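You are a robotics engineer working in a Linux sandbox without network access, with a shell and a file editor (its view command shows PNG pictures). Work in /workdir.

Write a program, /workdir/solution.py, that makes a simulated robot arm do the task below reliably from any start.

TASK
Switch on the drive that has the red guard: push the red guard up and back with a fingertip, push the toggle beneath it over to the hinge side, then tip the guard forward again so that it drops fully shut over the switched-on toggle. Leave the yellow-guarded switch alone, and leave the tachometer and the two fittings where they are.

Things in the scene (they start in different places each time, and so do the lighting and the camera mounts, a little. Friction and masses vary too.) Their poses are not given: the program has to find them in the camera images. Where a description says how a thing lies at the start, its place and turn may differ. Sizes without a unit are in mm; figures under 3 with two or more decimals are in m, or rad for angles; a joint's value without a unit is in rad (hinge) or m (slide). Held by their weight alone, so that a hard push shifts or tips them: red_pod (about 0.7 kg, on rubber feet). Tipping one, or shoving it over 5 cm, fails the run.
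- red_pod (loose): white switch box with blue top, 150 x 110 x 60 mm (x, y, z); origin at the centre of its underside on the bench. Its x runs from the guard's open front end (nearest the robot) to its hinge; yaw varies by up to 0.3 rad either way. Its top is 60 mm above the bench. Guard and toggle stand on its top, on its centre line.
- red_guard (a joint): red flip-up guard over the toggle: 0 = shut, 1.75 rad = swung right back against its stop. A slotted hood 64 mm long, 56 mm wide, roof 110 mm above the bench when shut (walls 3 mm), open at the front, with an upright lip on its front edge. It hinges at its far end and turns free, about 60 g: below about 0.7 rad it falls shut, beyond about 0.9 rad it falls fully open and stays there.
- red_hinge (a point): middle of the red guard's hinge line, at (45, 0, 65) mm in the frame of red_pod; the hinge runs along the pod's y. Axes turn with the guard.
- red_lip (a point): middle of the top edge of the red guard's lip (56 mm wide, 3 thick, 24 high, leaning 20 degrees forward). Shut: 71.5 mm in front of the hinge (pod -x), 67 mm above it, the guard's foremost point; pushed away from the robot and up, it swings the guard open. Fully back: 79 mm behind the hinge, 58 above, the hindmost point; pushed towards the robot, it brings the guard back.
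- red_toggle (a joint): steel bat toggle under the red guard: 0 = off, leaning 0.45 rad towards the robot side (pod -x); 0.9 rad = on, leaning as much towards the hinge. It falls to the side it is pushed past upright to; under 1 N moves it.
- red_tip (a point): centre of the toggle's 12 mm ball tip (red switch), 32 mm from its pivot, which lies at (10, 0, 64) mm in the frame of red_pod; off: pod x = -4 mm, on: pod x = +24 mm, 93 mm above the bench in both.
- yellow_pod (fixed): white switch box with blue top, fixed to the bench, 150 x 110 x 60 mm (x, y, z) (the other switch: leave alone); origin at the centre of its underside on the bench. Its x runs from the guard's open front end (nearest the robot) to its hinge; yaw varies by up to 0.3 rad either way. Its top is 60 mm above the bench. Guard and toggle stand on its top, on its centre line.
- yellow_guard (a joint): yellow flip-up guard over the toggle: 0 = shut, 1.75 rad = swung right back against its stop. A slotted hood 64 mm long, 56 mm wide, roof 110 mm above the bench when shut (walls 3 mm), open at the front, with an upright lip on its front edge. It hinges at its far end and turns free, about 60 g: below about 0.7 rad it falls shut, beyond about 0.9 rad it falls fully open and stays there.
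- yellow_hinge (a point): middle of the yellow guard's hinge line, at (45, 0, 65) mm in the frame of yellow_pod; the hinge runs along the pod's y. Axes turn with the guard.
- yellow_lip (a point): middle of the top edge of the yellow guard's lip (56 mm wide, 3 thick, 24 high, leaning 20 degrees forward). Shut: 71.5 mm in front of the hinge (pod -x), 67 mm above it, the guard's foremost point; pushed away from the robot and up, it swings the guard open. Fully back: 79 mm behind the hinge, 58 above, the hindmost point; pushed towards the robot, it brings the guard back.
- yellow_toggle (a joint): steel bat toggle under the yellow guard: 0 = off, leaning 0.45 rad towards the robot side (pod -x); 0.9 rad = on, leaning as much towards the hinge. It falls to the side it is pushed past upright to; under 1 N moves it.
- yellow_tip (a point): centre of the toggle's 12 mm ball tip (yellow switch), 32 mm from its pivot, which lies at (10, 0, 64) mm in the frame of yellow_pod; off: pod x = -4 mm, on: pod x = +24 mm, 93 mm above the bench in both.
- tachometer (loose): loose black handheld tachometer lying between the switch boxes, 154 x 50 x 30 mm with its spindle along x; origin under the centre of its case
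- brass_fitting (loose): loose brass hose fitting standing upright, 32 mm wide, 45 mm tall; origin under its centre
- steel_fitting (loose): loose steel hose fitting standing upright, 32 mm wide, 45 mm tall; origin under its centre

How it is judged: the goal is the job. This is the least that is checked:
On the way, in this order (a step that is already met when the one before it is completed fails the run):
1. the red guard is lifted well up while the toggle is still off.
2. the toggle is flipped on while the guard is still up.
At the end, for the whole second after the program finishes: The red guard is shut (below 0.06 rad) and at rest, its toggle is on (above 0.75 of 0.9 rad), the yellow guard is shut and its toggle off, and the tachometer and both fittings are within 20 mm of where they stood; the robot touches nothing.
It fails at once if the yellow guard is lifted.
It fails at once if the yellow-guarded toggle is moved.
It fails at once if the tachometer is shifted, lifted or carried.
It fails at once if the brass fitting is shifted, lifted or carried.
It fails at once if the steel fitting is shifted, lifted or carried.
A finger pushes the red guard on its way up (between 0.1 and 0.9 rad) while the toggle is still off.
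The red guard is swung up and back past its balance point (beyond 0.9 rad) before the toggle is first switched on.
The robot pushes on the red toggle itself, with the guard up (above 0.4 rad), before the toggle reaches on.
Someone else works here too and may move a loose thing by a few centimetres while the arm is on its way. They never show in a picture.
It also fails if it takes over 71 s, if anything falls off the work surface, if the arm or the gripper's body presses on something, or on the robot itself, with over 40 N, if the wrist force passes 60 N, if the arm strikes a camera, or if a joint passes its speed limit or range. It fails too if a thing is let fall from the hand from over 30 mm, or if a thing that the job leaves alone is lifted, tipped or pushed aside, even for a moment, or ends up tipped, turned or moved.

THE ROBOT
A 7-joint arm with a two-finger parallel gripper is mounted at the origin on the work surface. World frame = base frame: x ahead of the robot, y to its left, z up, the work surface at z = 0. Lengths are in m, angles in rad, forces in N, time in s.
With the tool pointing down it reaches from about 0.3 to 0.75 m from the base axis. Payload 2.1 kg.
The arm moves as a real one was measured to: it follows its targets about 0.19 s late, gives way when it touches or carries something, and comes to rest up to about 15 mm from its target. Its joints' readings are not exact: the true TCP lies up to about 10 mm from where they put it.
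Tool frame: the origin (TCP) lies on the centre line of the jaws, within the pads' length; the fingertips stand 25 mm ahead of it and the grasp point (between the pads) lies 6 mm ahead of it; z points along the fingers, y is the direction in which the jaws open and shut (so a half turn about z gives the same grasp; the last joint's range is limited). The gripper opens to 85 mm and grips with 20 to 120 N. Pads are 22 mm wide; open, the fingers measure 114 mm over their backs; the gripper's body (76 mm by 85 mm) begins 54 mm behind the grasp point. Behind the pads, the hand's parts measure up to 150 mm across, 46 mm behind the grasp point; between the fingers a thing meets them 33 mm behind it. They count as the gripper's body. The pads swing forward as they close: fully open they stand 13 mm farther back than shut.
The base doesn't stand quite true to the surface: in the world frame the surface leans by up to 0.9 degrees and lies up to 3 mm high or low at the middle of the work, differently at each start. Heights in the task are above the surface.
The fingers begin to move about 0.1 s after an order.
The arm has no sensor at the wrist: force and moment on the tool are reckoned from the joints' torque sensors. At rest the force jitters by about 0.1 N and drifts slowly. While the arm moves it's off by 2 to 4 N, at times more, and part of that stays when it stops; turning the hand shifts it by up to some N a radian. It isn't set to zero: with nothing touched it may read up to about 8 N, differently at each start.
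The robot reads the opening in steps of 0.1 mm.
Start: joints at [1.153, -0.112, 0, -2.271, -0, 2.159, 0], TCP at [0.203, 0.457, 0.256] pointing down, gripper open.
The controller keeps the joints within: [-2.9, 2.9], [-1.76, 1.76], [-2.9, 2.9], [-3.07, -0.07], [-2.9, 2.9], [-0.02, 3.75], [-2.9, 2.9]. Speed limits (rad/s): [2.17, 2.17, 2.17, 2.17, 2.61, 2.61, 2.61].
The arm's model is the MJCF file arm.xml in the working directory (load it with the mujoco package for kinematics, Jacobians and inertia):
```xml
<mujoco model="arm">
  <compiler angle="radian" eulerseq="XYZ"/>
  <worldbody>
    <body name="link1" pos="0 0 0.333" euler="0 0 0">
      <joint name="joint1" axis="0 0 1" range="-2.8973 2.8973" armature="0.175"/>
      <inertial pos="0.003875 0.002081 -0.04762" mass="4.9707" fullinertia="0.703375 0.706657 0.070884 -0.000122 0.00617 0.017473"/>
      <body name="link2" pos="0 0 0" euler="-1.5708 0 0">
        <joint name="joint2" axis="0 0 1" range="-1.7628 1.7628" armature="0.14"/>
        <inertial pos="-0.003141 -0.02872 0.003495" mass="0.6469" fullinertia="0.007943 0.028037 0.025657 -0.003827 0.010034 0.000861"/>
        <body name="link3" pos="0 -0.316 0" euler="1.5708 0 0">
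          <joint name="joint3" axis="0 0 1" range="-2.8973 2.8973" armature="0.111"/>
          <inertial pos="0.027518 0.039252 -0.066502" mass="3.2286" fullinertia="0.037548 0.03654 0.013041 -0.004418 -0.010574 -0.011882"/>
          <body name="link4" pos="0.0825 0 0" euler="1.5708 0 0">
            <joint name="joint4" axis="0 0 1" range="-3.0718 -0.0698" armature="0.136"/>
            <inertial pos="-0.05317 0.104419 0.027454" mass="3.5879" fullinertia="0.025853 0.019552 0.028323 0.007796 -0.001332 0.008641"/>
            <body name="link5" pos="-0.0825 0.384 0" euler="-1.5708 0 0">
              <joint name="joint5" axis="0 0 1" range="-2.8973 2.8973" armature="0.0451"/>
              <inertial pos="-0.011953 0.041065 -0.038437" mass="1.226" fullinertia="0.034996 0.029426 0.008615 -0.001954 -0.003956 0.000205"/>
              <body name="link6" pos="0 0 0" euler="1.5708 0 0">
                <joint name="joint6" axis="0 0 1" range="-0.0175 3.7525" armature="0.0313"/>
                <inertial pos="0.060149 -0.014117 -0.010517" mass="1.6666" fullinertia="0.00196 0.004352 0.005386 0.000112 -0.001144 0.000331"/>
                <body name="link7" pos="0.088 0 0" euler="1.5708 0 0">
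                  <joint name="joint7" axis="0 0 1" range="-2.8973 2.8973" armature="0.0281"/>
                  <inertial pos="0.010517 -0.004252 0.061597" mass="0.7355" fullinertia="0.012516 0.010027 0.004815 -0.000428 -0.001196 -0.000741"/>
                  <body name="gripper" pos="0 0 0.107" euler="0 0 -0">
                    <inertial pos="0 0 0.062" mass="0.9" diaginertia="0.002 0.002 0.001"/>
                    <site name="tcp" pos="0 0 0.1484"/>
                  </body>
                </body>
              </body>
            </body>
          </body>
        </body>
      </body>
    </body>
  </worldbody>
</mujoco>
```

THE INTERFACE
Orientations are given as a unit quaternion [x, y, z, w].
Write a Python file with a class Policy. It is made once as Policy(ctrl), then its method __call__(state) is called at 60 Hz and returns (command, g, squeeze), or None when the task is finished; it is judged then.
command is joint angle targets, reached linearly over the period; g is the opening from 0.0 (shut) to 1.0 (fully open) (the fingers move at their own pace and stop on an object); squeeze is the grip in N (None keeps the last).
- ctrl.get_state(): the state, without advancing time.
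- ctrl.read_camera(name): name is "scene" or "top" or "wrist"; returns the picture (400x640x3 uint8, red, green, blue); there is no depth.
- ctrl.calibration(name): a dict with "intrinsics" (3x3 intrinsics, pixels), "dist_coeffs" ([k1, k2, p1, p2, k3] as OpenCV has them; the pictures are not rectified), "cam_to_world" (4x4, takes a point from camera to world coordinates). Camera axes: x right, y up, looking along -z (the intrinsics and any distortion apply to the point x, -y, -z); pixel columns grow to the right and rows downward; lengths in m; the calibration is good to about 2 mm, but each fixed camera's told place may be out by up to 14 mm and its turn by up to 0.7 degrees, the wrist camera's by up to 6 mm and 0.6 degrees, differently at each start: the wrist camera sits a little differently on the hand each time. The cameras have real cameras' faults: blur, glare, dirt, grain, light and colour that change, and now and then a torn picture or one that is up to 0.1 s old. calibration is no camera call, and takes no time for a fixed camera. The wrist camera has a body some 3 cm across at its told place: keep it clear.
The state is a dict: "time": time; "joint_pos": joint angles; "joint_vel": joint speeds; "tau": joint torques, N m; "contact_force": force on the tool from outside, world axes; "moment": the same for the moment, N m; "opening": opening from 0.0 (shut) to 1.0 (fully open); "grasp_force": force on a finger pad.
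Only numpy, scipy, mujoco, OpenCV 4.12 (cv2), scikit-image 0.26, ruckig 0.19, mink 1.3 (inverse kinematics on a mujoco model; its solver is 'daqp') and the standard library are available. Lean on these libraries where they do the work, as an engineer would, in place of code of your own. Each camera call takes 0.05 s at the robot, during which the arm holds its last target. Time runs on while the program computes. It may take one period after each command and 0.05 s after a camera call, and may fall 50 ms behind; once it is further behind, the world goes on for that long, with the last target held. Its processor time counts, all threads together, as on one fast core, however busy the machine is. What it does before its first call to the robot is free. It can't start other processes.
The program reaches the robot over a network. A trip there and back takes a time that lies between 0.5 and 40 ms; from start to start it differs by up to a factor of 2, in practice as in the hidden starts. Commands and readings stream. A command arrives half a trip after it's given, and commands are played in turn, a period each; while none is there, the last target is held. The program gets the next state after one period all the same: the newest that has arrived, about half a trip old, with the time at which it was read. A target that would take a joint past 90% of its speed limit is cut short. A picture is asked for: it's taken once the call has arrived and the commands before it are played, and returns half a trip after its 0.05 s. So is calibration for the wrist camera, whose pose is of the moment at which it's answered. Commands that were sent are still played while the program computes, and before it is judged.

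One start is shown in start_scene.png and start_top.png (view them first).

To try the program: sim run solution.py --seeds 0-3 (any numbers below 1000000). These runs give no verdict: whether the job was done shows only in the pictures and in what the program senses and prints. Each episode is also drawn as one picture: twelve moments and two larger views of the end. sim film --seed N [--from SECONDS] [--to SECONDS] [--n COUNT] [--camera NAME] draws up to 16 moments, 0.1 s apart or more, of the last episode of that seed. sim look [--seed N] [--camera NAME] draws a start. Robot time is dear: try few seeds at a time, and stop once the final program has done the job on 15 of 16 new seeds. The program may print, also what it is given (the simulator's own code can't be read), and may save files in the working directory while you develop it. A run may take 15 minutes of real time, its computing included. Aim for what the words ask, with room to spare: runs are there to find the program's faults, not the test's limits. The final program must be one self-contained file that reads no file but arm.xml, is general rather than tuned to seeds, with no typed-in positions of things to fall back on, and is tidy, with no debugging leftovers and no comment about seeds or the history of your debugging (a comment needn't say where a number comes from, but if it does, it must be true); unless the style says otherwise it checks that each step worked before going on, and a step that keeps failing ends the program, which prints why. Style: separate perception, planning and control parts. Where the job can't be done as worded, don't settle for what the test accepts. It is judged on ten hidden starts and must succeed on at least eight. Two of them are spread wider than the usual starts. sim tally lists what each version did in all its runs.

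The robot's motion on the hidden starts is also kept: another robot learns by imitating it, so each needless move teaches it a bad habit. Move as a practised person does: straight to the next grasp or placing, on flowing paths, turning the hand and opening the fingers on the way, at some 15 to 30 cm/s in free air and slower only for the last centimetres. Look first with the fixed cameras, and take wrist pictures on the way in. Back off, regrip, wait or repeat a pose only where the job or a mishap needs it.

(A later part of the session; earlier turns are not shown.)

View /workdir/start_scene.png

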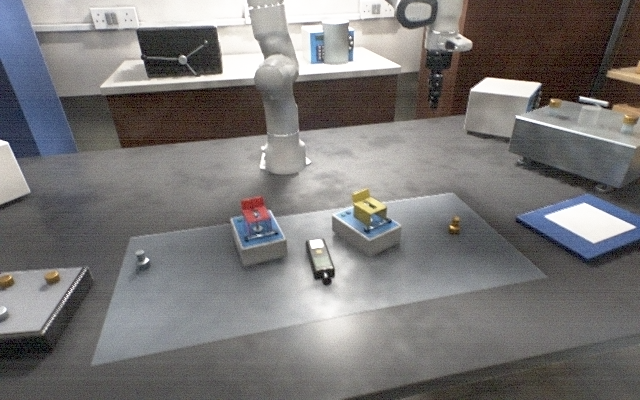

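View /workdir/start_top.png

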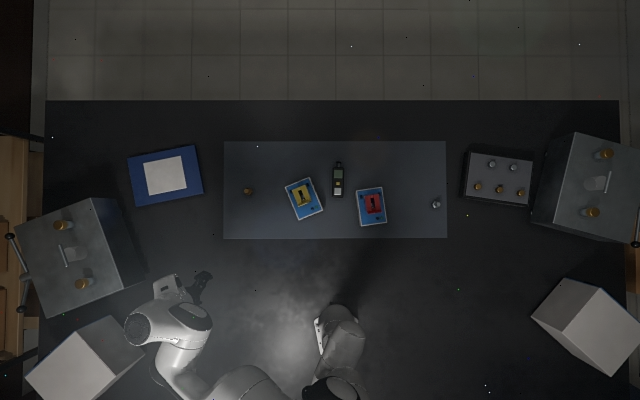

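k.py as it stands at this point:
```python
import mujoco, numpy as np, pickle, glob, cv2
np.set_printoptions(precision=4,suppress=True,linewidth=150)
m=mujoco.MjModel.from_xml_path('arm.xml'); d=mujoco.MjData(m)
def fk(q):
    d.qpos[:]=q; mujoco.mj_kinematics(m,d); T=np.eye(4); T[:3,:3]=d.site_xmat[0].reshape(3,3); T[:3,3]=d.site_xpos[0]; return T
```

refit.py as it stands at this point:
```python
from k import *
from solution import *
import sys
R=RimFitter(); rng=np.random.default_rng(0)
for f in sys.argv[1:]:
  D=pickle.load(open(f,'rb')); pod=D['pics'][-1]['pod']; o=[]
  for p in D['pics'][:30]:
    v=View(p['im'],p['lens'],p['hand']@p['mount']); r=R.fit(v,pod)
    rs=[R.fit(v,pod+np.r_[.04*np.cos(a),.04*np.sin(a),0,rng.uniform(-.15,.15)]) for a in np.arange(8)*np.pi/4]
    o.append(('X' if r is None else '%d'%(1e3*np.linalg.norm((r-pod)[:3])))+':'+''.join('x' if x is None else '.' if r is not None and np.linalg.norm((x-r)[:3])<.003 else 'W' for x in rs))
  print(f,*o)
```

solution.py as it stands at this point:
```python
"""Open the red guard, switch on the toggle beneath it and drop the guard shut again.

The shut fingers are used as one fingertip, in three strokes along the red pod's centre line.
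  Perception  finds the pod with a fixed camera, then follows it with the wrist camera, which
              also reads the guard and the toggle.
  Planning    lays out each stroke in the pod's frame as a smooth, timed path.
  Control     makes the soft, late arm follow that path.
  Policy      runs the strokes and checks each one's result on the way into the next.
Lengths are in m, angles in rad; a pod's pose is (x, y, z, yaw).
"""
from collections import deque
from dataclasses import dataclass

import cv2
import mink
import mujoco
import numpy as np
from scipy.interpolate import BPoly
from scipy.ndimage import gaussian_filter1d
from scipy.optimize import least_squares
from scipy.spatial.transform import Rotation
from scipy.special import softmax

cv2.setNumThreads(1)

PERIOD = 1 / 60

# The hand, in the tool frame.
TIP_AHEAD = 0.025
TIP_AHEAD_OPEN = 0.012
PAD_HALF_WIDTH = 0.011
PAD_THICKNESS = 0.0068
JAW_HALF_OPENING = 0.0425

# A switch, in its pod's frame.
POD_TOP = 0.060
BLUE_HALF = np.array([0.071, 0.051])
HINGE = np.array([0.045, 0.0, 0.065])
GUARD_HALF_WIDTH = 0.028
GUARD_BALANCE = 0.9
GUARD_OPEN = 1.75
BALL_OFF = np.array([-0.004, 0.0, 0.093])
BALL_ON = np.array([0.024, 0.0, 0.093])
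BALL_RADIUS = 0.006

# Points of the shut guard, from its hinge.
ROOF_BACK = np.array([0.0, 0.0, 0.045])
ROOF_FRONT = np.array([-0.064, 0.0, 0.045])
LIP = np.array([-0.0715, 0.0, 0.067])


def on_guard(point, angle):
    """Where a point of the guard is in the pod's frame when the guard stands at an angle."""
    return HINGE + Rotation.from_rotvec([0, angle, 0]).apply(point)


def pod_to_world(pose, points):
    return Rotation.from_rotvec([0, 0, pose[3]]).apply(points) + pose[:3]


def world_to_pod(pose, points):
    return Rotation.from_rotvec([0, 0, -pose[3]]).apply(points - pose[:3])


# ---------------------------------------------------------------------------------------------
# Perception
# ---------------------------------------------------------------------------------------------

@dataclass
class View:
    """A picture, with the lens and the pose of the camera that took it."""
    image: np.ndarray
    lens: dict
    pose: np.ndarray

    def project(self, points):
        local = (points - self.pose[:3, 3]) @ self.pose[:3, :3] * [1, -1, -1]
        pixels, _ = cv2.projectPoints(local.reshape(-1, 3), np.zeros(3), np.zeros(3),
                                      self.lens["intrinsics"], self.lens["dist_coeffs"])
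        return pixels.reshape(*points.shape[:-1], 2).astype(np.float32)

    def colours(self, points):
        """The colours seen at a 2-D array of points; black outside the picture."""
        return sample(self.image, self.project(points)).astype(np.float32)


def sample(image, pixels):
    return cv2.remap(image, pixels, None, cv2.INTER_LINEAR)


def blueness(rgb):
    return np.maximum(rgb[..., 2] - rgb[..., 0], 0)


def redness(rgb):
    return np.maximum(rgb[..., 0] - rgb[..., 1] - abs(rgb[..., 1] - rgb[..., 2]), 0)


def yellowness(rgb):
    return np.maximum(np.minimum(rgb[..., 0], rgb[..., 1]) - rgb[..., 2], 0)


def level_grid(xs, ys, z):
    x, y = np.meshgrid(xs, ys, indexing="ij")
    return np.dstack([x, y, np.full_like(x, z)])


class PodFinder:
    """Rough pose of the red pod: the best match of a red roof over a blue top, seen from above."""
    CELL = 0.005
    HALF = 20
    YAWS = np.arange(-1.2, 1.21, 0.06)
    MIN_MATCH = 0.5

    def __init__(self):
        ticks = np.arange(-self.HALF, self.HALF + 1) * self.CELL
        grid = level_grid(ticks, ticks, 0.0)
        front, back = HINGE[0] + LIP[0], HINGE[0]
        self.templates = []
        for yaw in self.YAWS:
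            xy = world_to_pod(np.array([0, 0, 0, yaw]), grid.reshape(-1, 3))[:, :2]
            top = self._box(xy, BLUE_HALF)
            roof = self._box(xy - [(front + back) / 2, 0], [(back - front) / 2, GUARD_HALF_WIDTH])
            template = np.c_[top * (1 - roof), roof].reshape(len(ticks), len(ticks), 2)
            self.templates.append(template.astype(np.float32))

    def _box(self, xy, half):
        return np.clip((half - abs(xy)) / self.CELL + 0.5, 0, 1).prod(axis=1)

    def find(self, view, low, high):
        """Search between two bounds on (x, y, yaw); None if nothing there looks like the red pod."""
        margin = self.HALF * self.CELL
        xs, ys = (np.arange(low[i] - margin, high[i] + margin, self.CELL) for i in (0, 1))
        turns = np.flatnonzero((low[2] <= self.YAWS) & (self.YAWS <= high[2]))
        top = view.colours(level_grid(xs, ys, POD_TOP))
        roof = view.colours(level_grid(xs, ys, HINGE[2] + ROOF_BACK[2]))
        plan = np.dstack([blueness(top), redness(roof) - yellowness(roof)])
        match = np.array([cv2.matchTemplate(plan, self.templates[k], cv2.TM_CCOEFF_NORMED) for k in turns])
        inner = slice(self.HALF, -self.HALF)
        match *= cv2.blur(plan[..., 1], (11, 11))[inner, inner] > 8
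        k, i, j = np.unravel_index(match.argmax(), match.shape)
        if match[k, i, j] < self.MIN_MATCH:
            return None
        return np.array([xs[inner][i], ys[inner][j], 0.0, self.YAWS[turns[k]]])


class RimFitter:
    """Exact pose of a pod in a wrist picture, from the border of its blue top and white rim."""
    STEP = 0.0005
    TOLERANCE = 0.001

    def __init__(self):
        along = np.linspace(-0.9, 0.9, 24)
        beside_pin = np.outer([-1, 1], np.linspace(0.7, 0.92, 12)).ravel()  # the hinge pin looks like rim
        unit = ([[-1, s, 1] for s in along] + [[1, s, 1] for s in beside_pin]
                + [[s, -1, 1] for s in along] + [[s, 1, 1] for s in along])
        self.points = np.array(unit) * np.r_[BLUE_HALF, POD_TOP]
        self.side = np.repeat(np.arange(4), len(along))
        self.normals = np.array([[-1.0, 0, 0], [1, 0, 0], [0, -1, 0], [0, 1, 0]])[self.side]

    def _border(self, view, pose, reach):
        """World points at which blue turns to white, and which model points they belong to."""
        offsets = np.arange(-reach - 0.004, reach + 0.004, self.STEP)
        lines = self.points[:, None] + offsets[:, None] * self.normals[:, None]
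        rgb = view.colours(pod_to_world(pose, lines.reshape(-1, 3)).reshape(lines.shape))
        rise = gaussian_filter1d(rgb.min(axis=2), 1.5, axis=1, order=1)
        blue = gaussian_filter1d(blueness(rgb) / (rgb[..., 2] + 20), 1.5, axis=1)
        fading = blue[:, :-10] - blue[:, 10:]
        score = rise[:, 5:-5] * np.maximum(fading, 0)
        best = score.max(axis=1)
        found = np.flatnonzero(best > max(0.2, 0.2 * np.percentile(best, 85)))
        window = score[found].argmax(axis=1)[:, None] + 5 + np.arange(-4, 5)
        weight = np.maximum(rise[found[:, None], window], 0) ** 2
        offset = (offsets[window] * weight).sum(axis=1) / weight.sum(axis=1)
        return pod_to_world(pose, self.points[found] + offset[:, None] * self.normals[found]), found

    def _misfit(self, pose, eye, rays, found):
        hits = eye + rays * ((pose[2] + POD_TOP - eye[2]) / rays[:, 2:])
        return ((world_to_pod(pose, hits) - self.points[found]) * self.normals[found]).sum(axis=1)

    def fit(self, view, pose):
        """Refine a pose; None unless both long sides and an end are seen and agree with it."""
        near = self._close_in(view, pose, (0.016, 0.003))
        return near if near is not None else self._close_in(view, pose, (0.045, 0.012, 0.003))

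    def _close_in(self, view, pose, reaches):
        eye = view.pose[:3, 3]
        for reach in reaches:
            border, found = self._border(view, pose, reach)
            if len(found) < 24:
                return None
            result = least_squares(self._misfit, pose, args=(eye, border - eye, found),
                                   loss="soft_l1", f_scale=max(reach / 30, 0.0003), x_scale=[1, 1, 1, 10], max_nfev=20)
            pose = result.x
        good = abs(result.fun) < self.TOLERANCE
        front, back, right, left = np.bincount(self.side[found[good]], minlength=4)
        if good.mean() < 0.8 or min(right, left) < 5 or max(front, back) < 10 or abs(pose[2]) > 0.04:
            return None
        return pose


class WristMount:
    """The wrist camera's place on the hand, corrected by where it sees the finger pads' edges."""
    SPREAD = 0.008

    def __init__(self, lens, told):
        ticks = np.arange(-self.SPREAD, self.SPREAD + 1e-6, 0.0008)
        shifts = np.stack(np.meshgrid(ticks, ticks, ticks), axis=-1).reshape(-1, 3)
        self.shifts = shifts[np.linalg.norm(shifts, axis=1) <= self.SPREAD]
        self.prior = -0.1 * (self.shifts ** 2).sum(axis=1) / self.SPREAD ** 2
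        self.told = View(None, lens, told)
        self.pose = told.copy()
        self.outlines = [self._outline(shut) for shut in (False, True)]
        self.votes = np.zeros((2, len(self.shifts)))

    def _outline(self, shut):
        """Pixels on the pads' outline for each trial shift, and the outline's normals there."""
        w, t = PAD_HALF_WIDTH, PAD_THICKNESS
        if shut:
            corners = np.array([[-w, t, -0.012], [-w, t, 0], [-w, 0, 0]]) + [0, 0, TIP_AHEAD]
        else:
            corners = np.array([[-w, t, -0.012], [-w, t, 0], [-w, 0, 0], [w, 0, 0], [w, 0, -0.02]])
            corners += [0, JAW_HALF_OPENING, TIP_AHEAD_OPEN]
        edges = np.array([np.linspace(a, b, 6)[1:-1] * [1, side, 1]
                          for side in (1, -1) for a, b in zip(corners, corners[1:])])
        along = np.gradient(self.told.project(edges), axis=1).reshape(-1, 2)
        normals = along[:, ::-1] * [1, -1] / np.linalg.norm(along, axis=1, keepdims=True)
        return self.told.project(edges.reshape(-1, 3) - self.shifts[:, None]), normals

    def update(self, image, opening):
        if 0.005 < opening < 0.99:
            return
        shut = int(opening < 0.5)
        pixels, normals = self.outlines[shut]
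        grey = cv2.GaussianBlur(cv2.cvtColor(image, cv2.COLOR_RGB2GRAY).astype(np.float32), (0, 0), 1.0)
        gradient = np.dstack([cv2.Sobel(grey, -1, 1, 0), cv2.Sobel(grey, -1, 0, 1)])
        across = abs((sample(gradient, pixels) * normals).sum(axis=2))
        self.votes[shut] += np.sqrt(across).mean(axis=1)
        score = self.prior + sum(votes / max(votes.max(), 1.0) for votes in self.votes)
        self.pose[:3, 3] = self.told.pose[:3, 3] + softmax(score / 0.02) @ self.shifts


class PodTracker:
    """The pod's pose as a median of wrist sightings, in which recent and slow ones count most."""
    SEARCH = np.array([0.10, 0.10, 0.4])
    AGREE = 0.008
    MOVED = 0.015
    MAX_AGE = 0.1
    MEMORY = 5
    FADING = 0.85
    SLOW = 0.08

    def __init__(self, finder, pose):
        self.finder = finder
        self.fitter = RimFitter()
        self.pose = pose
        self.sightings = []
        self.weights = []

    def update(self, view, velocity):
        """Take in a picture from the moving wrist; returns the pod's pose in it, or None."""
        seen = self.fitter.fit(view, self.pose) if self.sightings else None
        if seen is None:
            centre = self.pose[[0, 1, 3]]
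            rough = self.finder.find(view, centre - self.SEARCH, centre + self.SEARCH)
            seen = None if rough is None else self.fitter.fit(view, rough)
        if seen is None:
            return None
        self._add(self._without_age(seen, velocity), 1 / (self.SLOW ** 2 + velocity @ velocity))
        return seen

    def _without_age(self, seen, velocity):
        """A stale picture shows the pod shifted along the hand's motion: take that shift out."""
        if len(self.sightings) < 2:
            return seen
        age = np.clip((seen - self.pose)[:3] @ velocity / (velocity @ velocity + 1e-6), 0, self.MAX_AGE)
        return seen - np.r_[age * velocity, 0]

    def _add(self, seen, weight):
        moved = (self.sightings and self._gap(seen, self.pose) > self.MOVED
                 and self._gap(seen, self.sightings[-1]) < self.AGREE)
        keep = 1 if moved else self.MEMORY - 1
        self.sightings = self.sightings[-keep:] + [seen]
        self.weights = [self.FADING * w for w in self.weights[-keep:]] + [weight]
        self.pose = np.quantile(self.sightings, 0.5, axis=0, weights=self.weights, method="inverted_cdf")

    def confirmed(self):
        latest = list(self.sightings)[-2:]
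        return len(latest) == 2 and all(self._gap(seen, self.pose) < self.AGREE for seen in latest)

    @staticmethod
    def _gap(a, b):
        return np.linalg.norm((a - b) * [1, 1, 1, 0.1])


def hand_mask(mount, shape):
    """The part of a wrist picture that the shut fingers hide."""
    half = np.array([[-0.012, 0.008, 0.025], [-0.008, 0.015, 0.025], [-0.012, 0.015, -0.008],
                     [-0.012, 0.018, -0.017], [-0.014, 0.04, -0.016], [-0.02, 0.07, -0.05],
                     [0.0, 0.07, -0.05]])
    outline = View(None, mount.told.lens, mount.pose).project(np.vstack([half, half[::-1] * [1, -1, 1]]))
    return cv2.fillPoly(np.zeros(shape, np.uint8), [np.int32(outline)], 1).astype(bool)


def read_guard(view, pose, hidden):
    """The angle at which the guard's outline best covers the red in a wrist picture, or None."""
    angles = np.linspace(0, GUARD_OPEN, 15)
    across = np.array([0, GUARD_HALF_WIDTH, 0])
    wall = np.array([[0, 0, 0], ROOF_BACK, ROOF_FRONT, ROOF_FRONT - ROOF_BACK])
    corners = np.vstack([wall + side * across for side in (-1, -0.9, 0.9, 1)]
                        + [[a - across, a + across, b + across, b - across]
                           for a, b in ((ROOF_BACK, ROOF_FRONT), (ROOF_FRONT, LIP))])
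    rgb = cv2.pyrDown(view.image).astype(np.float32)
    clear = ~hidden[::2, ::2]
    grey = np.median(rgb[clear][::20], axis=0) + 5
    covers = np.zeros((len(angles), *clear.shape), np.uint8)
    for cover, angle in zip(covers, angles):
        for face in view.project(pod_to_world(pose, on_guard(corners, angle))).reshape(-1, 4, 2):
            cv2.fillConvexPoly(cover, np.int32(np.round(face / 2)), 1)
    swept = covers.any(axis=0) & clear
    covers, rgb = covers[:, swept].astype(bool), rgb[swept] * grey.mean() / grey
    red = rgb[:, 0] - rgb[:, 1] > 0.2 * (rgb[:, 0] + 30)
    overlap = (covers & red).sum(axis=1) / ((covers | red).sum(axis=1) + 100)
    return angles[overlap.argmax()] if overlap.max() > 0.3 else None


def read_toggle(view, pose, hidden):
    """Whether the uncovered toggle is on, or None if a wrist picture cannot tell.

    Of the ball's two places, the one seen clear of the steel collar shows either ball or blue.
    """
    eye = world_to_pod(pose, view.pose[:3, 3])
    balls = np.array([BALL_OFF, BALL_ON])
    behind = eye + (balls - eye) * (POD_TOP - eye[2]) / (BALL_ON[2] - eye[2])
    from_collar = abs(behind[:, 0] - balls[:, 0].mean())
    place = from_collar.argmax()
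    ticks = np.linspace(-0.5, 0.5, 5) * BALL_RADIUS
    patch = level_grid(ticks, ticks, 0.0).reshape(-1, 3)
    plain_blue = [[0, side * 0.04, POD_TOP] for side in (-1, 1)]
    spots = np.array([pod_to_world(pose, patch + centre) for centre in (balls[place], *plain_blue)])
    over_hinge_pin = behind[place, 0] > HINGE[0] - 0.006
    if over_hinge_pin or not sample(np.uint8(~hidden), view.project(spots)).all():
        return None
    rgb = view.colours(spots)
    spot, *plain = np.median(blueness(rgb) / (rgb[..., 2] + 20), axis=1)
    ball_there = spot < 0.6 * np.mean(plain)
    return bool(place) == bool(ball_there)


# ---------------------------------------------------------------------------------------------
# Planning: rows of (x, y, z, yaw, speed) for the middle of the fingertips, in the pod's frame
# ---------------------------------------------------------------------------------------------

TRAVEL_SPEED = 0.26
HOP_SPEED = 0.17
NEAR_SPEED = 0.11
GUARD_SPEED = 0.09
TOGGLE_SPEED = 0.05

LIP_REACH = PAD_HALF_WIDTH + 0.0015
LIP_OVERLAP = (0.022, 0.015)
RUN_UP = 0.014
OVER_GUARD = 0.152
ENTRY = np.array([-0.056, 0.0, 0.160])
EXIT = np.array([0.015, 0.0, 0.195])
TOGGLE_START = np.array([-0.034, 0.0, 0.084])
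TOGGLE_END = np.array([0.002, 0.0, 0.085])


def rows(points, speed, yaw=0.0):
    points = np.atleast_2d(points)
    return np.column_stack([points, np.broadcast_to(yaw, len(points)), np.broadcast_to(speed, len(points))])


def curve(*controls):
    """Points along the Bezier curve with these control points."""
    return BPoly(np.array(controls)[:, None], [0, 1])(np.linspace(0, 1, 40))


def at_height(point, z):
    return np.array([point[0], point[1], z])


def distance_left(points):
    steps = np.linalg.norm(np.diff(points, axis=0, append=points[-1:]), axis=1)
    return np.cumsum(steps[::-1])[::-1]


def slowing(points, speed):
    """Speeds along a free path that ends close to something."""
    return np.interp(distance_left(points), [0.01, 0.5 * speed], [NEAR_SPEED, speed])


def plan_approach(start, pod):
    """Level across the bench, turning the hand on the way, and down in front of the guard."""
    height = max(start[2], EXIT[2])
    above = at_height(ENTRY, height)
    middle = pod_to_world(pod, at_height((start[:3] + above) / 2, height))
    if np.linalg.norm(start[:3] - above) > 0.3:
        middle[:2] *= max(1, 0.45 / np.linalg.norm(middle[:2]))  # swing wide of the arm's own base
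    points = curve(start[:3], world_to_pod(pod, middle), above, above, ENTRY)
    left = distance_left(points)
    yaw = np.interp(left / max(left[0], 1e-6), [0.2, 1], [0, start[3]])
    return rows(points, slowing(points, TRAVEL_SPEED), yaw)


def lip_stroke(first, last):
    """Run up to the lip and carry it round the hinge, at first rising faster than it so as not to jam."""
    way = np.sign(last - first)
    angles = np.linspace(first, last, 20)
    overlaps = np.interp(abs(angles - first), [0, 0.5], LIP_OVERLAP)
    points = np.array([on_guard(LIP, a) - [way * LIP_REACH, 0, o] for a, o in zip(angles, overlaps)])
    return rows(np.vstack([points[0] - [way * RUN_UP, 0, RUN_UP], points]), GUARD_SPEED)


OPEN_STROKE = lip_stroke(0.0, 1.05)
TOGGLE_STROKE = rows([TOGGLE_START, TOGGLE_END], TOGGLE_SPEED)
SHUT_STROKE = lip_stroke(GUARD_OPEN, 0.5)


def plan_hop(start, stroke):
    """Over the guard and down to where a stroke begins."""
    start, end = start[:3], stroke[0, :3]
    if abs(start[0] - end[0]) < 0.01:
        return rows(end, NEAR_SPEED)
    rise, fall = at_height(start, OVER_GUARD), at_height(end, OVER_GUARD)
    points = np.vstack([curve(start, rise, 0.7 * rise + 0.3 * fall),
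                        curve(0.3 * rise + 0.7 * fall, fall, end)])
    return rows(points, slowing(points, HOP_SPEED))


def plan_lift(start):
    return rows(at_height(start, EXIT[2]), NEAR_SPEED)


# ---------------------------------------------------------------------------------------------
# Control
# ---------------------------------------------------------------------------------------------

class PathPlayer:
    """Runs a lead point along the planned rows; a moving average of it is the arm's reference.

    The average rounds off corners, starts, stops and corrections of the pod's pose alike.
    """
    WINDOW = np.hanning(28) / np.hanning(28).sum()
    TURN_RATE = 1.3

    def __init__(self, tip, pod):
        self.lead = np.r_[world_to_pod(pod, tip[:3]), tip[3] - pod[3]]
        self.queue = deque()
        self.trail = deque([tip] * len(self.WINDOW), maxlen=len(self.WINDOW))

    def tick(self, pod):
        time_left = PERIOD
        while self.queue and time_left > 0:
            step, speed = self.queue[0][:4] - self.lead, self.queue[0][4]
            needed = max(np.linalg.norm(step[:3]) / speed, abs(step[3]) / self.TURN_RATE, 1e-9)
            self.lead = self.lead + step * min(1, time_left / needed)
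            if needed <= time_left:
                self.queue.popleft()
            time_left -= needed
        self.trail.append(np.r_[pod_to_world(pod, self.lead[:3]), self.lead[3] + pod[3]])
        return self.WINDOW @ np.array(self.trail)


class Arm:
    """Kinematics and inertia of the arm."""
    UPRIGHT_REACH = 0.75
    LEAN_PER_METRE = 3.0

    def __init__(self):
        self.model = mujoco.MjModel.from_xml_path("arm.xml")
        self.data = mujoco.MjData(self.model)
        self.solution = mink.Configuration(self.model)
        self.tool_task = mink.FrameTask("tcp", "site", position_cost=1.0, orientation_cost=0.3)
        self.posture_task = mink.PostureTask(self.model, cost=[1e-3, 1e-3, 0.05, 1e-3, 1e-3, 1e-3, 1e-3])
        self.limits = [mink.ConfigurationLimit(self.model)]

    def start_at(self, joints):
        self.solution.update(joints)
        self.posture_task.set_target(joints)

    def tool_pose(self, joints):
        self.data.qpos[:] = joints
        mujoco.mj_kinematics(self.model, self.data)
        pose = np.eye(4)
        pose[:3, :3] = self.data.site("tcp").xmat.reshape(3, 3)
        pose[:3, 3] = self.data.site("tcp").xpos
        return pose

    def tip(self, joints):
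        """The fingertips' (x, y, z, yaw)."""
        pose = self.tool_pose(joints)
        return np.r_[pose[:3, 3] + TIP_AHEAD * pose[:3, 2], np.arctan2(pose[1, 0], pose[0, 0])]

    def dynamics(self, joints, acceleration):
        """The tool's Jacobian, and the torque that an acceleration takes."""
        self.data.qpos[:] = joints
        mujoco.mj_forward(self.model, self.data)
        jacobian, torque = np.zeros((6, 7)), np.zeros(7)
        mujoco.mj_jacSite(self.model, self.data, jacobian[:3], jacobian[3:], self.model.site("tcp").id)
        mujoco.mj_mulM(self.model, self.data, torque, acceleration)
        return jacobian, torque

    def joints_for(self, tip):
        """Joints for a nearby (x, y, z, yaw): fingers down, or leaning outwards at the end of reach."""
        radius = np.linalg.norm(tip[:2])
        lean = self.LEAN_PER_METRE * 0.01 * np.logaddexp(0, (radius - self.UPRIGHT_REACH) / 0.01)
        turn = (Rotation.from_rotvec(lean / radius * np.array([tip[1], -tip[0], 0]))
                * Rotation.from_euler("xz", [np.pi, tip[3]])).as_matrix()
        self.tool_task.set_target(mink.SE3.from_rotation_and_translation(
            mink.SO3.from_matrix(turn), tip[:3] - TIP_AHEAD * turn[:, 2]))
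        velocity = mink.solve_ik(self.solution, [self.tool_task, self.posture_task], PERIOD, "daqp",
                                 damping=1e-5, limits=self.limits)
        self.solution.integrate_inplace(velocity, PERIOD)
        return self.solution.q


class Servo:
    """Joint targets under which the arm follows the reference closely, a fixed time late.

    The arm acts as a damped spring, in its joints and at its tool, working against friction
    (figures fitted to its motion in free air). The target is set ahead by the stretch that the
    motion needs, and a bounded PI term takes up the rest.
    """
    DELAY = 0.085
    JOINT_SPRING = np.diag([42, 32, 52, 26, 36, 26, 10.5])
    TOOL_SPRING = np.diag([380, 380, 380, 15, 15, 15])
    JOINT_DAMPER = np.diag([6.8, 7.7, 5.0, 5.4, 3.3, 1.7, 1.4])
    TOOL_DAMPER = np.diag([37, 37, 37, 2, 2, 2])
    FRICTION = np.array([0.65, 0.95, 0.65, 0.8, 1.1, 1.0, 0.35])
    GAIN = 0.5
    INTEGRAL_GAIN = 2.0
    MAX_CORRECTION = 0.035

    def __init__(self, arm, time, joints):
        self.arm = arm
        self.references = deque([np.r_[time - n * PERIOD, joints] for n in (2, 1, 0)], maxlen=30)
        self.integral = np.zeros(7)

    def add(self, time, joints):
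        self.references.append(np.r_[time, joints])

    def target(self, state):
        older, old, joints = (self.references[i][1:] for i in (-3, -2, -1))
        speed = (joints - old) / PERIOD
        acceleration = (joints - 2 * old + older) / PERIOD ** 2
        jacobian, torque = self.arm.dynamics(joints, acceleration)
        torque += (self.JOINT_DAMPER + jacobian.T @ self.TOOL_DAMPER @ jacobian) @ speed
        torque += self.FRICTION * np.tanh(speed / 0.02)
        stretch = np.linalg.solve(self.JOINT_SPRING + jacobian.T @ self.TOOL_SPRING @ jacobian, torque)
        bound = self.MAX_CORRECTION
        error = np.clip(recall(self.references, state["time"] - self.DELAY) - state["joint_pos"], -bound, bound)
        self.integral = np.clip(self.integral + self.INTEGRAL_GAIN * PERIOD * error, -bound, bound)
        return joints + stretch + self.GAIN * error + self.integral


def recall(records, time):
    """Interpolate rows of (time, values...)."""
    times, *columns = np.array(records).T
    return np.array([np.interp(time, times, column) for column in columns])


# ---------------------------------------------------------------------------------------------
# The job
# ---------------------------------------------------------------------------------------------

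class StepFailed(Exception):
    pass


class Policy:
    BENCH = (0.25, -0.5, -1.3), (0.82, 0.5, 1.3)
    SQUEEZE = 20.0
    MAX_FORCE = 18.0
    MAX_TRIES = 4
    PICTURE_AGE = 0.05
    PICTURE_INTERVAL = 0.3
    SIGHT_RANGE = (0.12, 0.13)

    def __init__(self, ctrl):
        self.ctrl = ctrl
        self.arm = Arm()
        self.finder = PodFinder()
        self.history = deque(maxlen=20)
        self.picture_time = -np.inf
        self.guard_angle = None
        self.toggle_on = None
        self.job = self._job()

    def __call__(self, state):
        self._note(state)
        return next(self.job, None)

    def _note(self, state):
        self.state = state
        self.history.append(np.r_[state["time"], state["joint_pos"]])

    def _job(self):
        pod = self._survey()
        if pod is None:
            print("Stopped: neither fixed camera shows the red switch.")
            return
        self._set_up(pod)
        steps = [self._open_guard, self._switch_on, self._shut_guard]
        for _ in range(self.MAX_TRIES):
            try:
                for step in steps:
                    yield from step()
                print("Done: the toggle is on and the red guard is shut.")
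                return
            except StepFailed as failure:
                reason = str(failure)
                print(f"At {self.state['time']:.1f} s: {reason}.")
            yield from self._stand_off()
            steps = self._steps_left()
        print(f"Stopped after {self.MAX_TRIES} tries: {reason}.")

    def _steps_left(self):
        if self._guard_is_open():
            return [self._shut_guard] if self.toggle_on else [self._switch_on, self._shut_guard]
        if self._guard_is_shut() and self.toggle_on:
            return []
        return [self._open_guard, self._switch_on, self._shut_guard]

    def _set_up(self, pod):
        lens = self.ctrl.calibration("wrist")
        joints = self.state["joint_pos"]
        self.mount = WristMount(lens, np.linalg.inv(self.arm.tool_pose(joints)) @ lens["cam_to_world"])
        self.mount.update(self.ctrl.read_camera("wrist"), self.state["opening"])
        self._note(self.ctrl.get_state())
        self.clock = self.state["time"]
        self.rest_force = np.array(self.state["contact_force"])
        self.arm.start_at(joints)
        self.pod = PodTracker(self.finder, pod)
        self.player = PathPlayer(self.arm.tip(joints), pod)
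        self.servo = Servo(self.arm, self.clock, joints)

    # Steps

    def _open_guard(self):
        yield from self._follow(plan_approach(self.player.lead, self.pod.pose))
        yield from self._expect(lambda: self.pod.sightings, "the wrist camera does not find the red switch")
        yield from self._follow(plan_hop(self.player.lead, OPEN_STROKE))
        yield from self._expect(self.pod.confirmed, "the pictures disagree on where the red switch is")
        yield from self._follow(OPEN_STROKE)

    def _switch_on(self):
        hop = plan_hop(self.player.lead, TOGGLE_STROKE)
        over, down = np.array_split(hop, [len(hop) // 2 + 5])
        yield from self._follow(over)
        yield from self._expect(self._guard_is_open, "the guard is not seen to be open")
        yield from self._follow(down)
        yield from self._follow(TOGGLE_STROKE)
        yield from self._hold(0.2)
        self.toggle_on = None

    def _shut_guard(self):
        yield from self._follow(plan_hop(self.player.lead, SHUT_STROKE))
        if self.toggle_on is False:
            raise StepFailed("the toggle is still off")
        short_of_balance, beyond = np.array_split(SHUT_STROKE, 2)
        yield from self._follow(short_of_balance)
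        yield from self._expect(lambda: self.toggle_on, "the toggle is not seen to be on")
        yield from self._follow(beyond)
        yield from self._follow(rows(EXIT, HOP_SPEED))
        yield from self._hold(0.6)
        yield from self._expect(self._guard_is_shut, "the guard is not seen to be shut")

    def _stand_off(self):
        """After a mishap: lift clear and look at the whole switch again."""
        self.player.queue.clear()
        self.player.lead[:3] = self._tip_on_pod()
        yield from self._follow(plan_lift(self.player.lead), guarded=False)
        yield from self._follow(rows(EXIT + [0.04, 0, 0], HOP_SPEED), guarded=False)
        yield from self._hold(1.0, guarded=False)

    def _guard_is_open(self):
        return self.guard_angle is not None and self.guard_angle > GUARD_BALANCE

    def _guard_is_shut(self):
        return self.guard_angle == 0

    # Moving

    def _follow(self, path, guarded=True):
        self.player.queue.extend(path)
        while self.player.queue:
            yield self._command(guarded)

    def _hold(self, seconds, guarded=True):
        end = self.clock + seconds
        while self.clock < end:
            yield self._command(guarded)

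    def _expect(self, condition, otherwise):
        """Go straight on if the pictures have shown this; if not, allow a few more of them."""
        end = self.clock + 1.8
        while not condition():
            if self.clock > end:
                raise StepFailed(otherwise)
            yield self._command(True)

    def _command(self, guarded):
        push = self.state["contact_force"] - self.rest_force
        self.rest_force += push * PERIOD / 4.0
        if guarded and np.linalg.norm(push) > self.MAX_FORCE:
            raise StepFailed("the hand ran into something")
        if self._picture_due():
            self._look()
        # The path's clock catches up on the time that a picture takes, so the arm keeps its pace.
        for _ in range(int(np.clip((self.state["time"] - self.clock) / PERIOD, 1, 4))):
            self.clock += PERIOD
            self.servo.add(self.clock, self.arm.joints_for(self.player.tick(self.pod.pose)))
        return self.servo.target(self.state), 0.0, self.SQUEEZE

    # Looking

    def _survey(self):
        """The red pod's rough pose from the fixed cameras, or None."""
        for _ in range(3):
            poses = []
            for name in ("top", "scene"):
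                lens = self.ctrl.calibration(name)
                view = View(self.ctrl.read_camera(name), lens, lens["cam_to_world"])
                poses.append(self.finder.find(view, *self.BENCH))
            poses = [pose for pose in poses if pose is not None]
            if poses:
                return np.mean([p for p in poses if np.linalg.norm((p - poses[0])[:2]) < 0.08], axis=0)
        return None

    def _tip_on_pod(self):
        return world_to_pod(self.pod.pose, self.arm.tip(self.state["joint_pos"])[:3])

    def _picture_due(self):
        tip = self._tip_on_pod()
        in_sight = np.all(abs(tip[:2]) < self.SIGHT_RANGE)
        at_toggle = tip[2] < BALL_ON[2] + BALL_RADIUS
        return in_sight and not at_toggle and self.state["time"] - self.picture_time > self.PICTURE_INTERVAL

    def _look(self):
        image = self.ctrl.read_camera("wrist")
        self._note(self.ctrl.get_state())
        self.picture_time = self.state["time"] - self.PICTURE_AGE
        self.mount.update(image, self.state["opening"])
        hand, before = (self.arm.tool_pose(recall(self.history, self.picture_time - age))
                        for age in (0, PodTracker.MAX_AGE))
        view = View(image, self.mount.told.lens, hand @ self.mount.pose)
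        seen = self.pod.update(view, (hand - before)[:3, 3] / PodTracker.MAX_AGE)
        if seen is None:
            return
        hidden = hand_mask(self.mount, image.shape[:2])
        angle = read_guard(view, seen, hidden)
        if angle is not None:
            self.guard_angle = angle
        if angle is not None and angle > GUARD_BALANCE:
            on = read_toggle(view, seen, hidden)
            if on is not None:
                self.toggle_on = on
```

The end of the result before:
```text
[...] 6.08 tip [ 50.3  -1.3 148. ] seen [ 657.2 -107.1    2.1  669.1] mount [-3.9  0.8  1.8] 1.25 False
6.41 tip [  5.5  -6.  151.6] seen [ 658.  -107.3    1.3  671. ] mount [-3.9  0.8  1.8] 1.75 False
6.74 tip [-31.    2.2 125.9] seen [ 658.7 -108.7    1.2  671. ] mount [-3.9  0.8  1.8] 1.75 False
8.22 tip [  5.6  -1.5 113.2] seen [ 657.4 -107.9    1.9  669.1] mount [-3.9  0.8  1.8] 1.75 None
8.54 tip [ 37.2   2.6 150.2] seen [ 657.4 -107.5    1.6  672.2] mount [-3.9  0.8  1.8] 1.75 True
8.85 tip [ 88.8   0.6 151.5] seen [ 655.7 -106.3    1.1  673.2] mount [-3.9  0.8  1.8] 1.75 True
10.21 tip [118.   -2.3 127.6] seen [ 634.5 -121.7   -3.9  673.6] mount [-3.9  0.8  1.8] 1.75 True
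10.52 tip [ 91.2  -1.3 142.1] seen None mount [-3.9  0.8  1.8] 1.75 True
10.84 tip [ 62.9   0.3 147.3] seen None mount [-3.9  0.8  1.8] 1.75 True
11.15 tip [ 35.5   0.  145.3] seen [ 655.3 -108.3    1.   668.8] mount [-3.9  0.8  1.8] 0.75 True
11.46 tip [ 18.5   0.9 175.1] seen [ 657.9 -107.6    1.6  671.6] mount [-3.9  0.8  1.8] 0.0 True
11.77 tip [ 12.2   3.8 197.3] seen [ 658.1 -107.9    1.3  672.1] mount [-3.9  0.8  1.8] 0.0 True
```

```bash
cd /workdir; python - <<'E'
s=open('solution.py').read()
def rep(a,b):
    global s
    assert a in s,a
    s=s.replace(a,b)
a=s.index("class PodFinder"); b=s.index("class RimFitter")
s=s[:a]+'''class PodFinder:
    """Rough pose of the red pod, by matching its plan against a picture redrawn as from above."""
    CELL = 0.005
    HALF = 20
    YAWS = np.arange(-1.32, 1.33, 0.06)
    BENCH = (0.25, -0.5), (0.82, 0.5)
    NEAR = 0.09
    NEAR_YAW = 0.35

    def __init__(self):
        ticks = np.arange(-self.HALF, self.HALF + 1) * self.CELL
        grid = level_grid(ticks, ticks, 0.0)
        front, back = HINGE[0] + LIP[0], HINGE[0]
        self.tops, self.plans = [], []
        for yaw in self.YAWS:
            xy = world_to_pod(np.array([0, 0, 0, yaw]), grid.reshape(-1, 3)).reshape(grid.shape)[..., :2]
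            top = self._box(xy, BLUE_HALF)
            roof = self._box(xy - [(front + back) / 2, 0], [(back - front) / 2, GUARD_HALF_WIDTH])
            self.tops.append(top)
            self.plans.append(np.dstack([top * (1 - roof), roof]))

    def _box(self, xy, half):
        return np.clip((half - abs(xy)) / self.CELL + 0.5, 0, 1).prod(axis=2).astype(np.float32)

    def _grid(self, low, high, z):
        margin = self.HALF * self.CELL
        return level_grid(*(np.arange(a - margin, b + margin, self.CELL) for a, b in zip(low, high)), z)

    def _best(self, match, grid, yaws):
        k, i, j = np.unravel_index(match.argmax(), match.shape)
        return np.r_[grid[i + self.HALF, j + self.HALF] - [0, 0, POD_TOP], yaws[k]]

    def on_bench(self, view):
        """Where a fixed camera sees a red roof over a blue top, or None."""
        grid = self._grid(*self.BENCH, POD_TOP)
        roof = view.colours(self._grid(*self.BENCH, HINGE[2] + ROOF_BACK[2]))
        seen = np.dstack([blueness(view.colours(grid)), redness(roof) - yellowness(roof)])
        match = np.array([cv2.matchTemplate(seen, plan, cv2.TM_CCOEFF_NORMED) for plan in self.plans])
        inner = slice(self.HALF, -self.HALF)
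        match *= cv2.blur(seen[..., 1], (11, 11))[inner, inner] > 8
        return self._best(match, grid, self.YAWS) if match.max() > 0.5 else None

    def near(self, view, pose, hidden):
        """The pose close to this one at which the top covers the most blue and the least bench."""
        grid = self._grid(pose[:2] - self.NEAR, pose[:2] + self.NEAR, pose[2] + POD_TOP)
        pixels = view.project(grid)
        rgb = sample(cv2.blur(view.image, (3, 3)), pixels).astype(np.float32)
        counts = (sample(np.uint8(~hidden), pixels) > 0) & (redness(rgb) < 0.25 * (rgb[..., 0] + 20))
        if counts.sum() < 100:
            return pose
        bench, top = np.percentile(blueness(rgb)[counts], [40, 98])
        seen = np.clip(4 * (blueness(rgb) - bench) / (top - bench + 1) - 1.5, -1, 1) * counts
        turns = np.argsort(abs(self.YAWS - pose[3]))[:int(2 * self.NEAR_YAW / 0.06)]
        match = np.array([cv2.matchTemplate(np.float32(seen), self.tops[k], cv2.TM_CCORR) for k in turns])
        return self._best(match, grid, self.YAWS[turns])


'''+s[b:]
rep("[:int(2 * self.NEAR_YAW / 0.06)]","[:self.NEAR_YAWS]"); rep("NEAR_YAW = 0.35","NEAR_YAWS = 15")
rep('''        near = self._close_in(view, pose, (0.016, 0.003))
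        return near if near is not None else self._close_in(view, pose, (0.045, 0.012, 0.003))

    def _close_in(self, view, pose, reaches):
        eye = view.pose[:3, 3]
        for reach in reaches:
''','''        eye = view.pose[:3, 3]
        for reach in (0.016, 0.004):
''')
rep("f_scale=max(reach / 30, 0.0003), x_scale=[1, 1, 1, 10], max_nfev=20","f_scale=0.0004, x_scale=[1, 1, 1, 10], max_nfev=20")
a=s.index("        seen = self.fitter.fit(view, self.pose) if"); b=s.index("        if seen is None:\n            return None\n        self._add")
s=s[:a]+"        seen = self.fitter.fit(view, self.finder.near(view, self.pose, hidden))\n"+s[b:]
rep("def update(self, view, velocity)","def update(self, view, hidden, velocity)")
rep("    SEARCH = np.array([0.10, 0.10, 0.4])\n","")
rep("if len(self.sightings) < 2:","if not self.sightings:")
rep('''        moved = (self.sightings and self._gap(seen, self.pose) > self.MOVED
                 and self._gap(seen, self.sightings[-1]) < self.AGREE)
        keep = 1 if moved else''','''        was_elsewhere = self.elsewhere
        self.elsewhere = bool(self.sightings) and self._gap(seen, self.pose) > self.MOVED
        keep = 1 if was_elsewhere and self.elsewhere else''')
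rep("        self.weights = []\n","        self.weights = []\n        self.elsewhere = False\n")
rep("self.finder.find(view, *self.BENCH)","self.finder.on_bench(view)")
rep("    BENCH = (0.25, -0.5, -1.3), (0.82, 0.5, 1.3)\n","")
a=s.index("        seen = self.pod.update(view"); b=s.index("        angle = read_guard")
s=s[:a]+'''        hidden = hand_mask(self.mount, image.shape[:2])
        tip = self._tip_on_pod()
        seen = self.pod.update(view, hidden, (hand - before)[:3, 3] / PodTracker.MAX_AGE)
        if seen is None:
            return
        self._read_switch(view, seen, hidden)
        if self.pod.elsewhere:
            self.wary_until = self.state["time"] + self.WARY_TIME
        if tip[2] < on_guard(LIP, 0)[2] and np.linalg.norm(self._tip_on_pod() - tip) > PodTracker.MOVED:
            self.mishap = "the switch has moved"

    def _read_switch(self, view, seen, hidden):
'''+s[b:]
a=s.index("    def _command("); b=s.index("        # The path's clock")
s=s[:a]+'''    def _command(self, guarded):
        push = self.state["contact_force"] - self.rest_force
        self.rest_force += push * PERIOD / self.FORCE_MEMORY
        self.mishap = "the hand ran into something" if np.linalg.norm(push) > self.MAX_FORCE else None
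        if self._picture_due():
            self._look()
        if guarded and self.mishap:
            raise StepFailed(self.mishap)
        # Just after the pod is seen somewhere else, the hand lines up with it before going on down.
        wary = guarded and self.clock < self.wary_until and self.player.lead[2] < ENTRY[2]
'''+s[b:]
rep("self.player.tick(self.pod.pose)","self.player.tick(self.pod.pose, wary)")
rep('''    def tick(self, pod):
        time_left = PERIOD
''','''    def tick(self, pod, paused):
        """Go on by one period; returns the reference (x, y, z, yaw) in the world."""
        time_left = 0 if paused else PERIOD
''')
rep("    MAX_FORCE = 18.0\n","    MAX_FORCE = 18.0\n    FORCE_MEMORY = 4.0\n    WARY_TIME = 0.45\n")
rep("        self.guard_angle = None\n","        self.wary_until = -np.inf\n        self.mishap = None\n        self.guard_angle = None\n")
rep('''        return in_sight and not at_toggle and self.state["time"] - self.picture_time > self.PICTURE_INTERVAL
''','''        behind_guard = self.toggle_on and tip[0] > LOOKOUT[0] + 0.01
        return (in_sight and not at_toggle and not behind_guard
                and self.state["time"] - self.picture_time > self.PICTURE_INTERVAL)
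''')
rep("EXIT + [0.04, 0, 0]","LOOKOUT"); rep("TOGGLE_START = ","LOOKOUT = np.array([0.055, 0.0, 0.195])\nTOGGLE_START = ")
open('solution.py','w').write(s)
E
cat > refit.py <<'E'
from k import *
from solution import *
import sys,time
R=RimFitter(); F=PodFinder(); rng=np.random.default_rng(0)
for f in sys.argv[1:]:
  D=pickle.load(open(f,'rb')); pod=D['pics'][-1]['pod']; o=[]
  for p in D['pics'][:36]:
    v=View(p['im'],p['lens'],p['hand']@p['mount'])
    class M: pose=p['mount']; told=v
    h=hand_mask(M,(400,640)); fit=lambda g:R.fit(v,F.near(v,g,h)); t=time.process_time(); r=fit(pod); t=time.process_time()-t
    rs=[fit(pod+np.r_[.07*np.cos(a),.07*np.sin(a),rng.uniform(-.012,.012),rng.uniform(-.3,.3)]) for a in np.arange(6)*np.pi/3]
    o.append(('X' if r is None else '%d'%(1e3*np.linalg.norm((r-pod)[:3])))+':'+''.join('x' if x is None else '' if r is not None and np.linalg.norm((x-r)[:3])<.003 else 'W' for x in rs))
  print(f,(D['x'][0][1]-pod)*1e3,round(t,3),*o)
E
python refit.py data/run*.pkl
```

View /workdir/data/run_83518_1.png

```text
data/run_12077.pkl [-20.1172   4.0435  -0.4143  37.8069] 0.018 X:xxxxxW X:xxxxxx 19: 3: 3: 3: 10: 1: 1: 5: 13: 10: 2: 1: 1: X:xxxxxx X:xxWxxx 1: 2: 2:
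data/run_64215.pkl [-19.1003  -7.2844   5.7665  12.6879] 0.016 13: 11: 3: 2: 1: 1: 1: 1: 2: 3: 2: 1: 1: 1: 12: 0: 5: 2: 3: 9: 1: 2: 1: 1: 1: 2: 2: 0: 0: 1:xxxxx 8: X:xxxWxx 1: 2: 0:
data/run_73649.pkl [-12.7145  -5.6918  -1.8247  20.8877] 0.017 X:xxxxxx 4: 2: 2: 2: 2: 2: 2: 2: 3: 2: 1:x 1: 1: 3: 1: 2: 2: 2: 8: 1: 0: 0: 3: 1: 5: 2: 0: X:WxxxxW X:xxxxxx X:xxxxxx X:xxxxxx 1: 1: 0:
data/run_79158.pkl [-4.404   6.1311  0.3285 48.8979] 0.014 4: 26: 5: 2: 2: 3: 6: 1: 4: 28: 17: 6: 3: 1: 2: X:xWWWWW X:xxxxxx X:xxxxxx 1: 10: 0:
data/run_83518.pkl [-10.5861   7.9348  -1.2791  47.9186] 0.016 X:xxxxxx 4: 19: 2: 0: 2: 1: 7: 1: 24:WW 0: 1: 2: 1: X:xxxxxx 33: X:xxxxxx X:xxxxxx X:Wxxxxx 0: 0:
data/run_94060.pkl [-4.5801 11.2216 -5.1628 40.9991] 0.017 X:xxxxxx 4: 10: 2: 2: 2: 2: 2: 4: 2: 0: 3: 2: 2: 3: 1: 2: 2: 3: 1: 5: 1: 0: X:xxxxxx 0: 1: 1: 11: X:xxxxxx X:Wxxxxx X:xxxxxx X:xxxxxx 1:x 0: 0:
```

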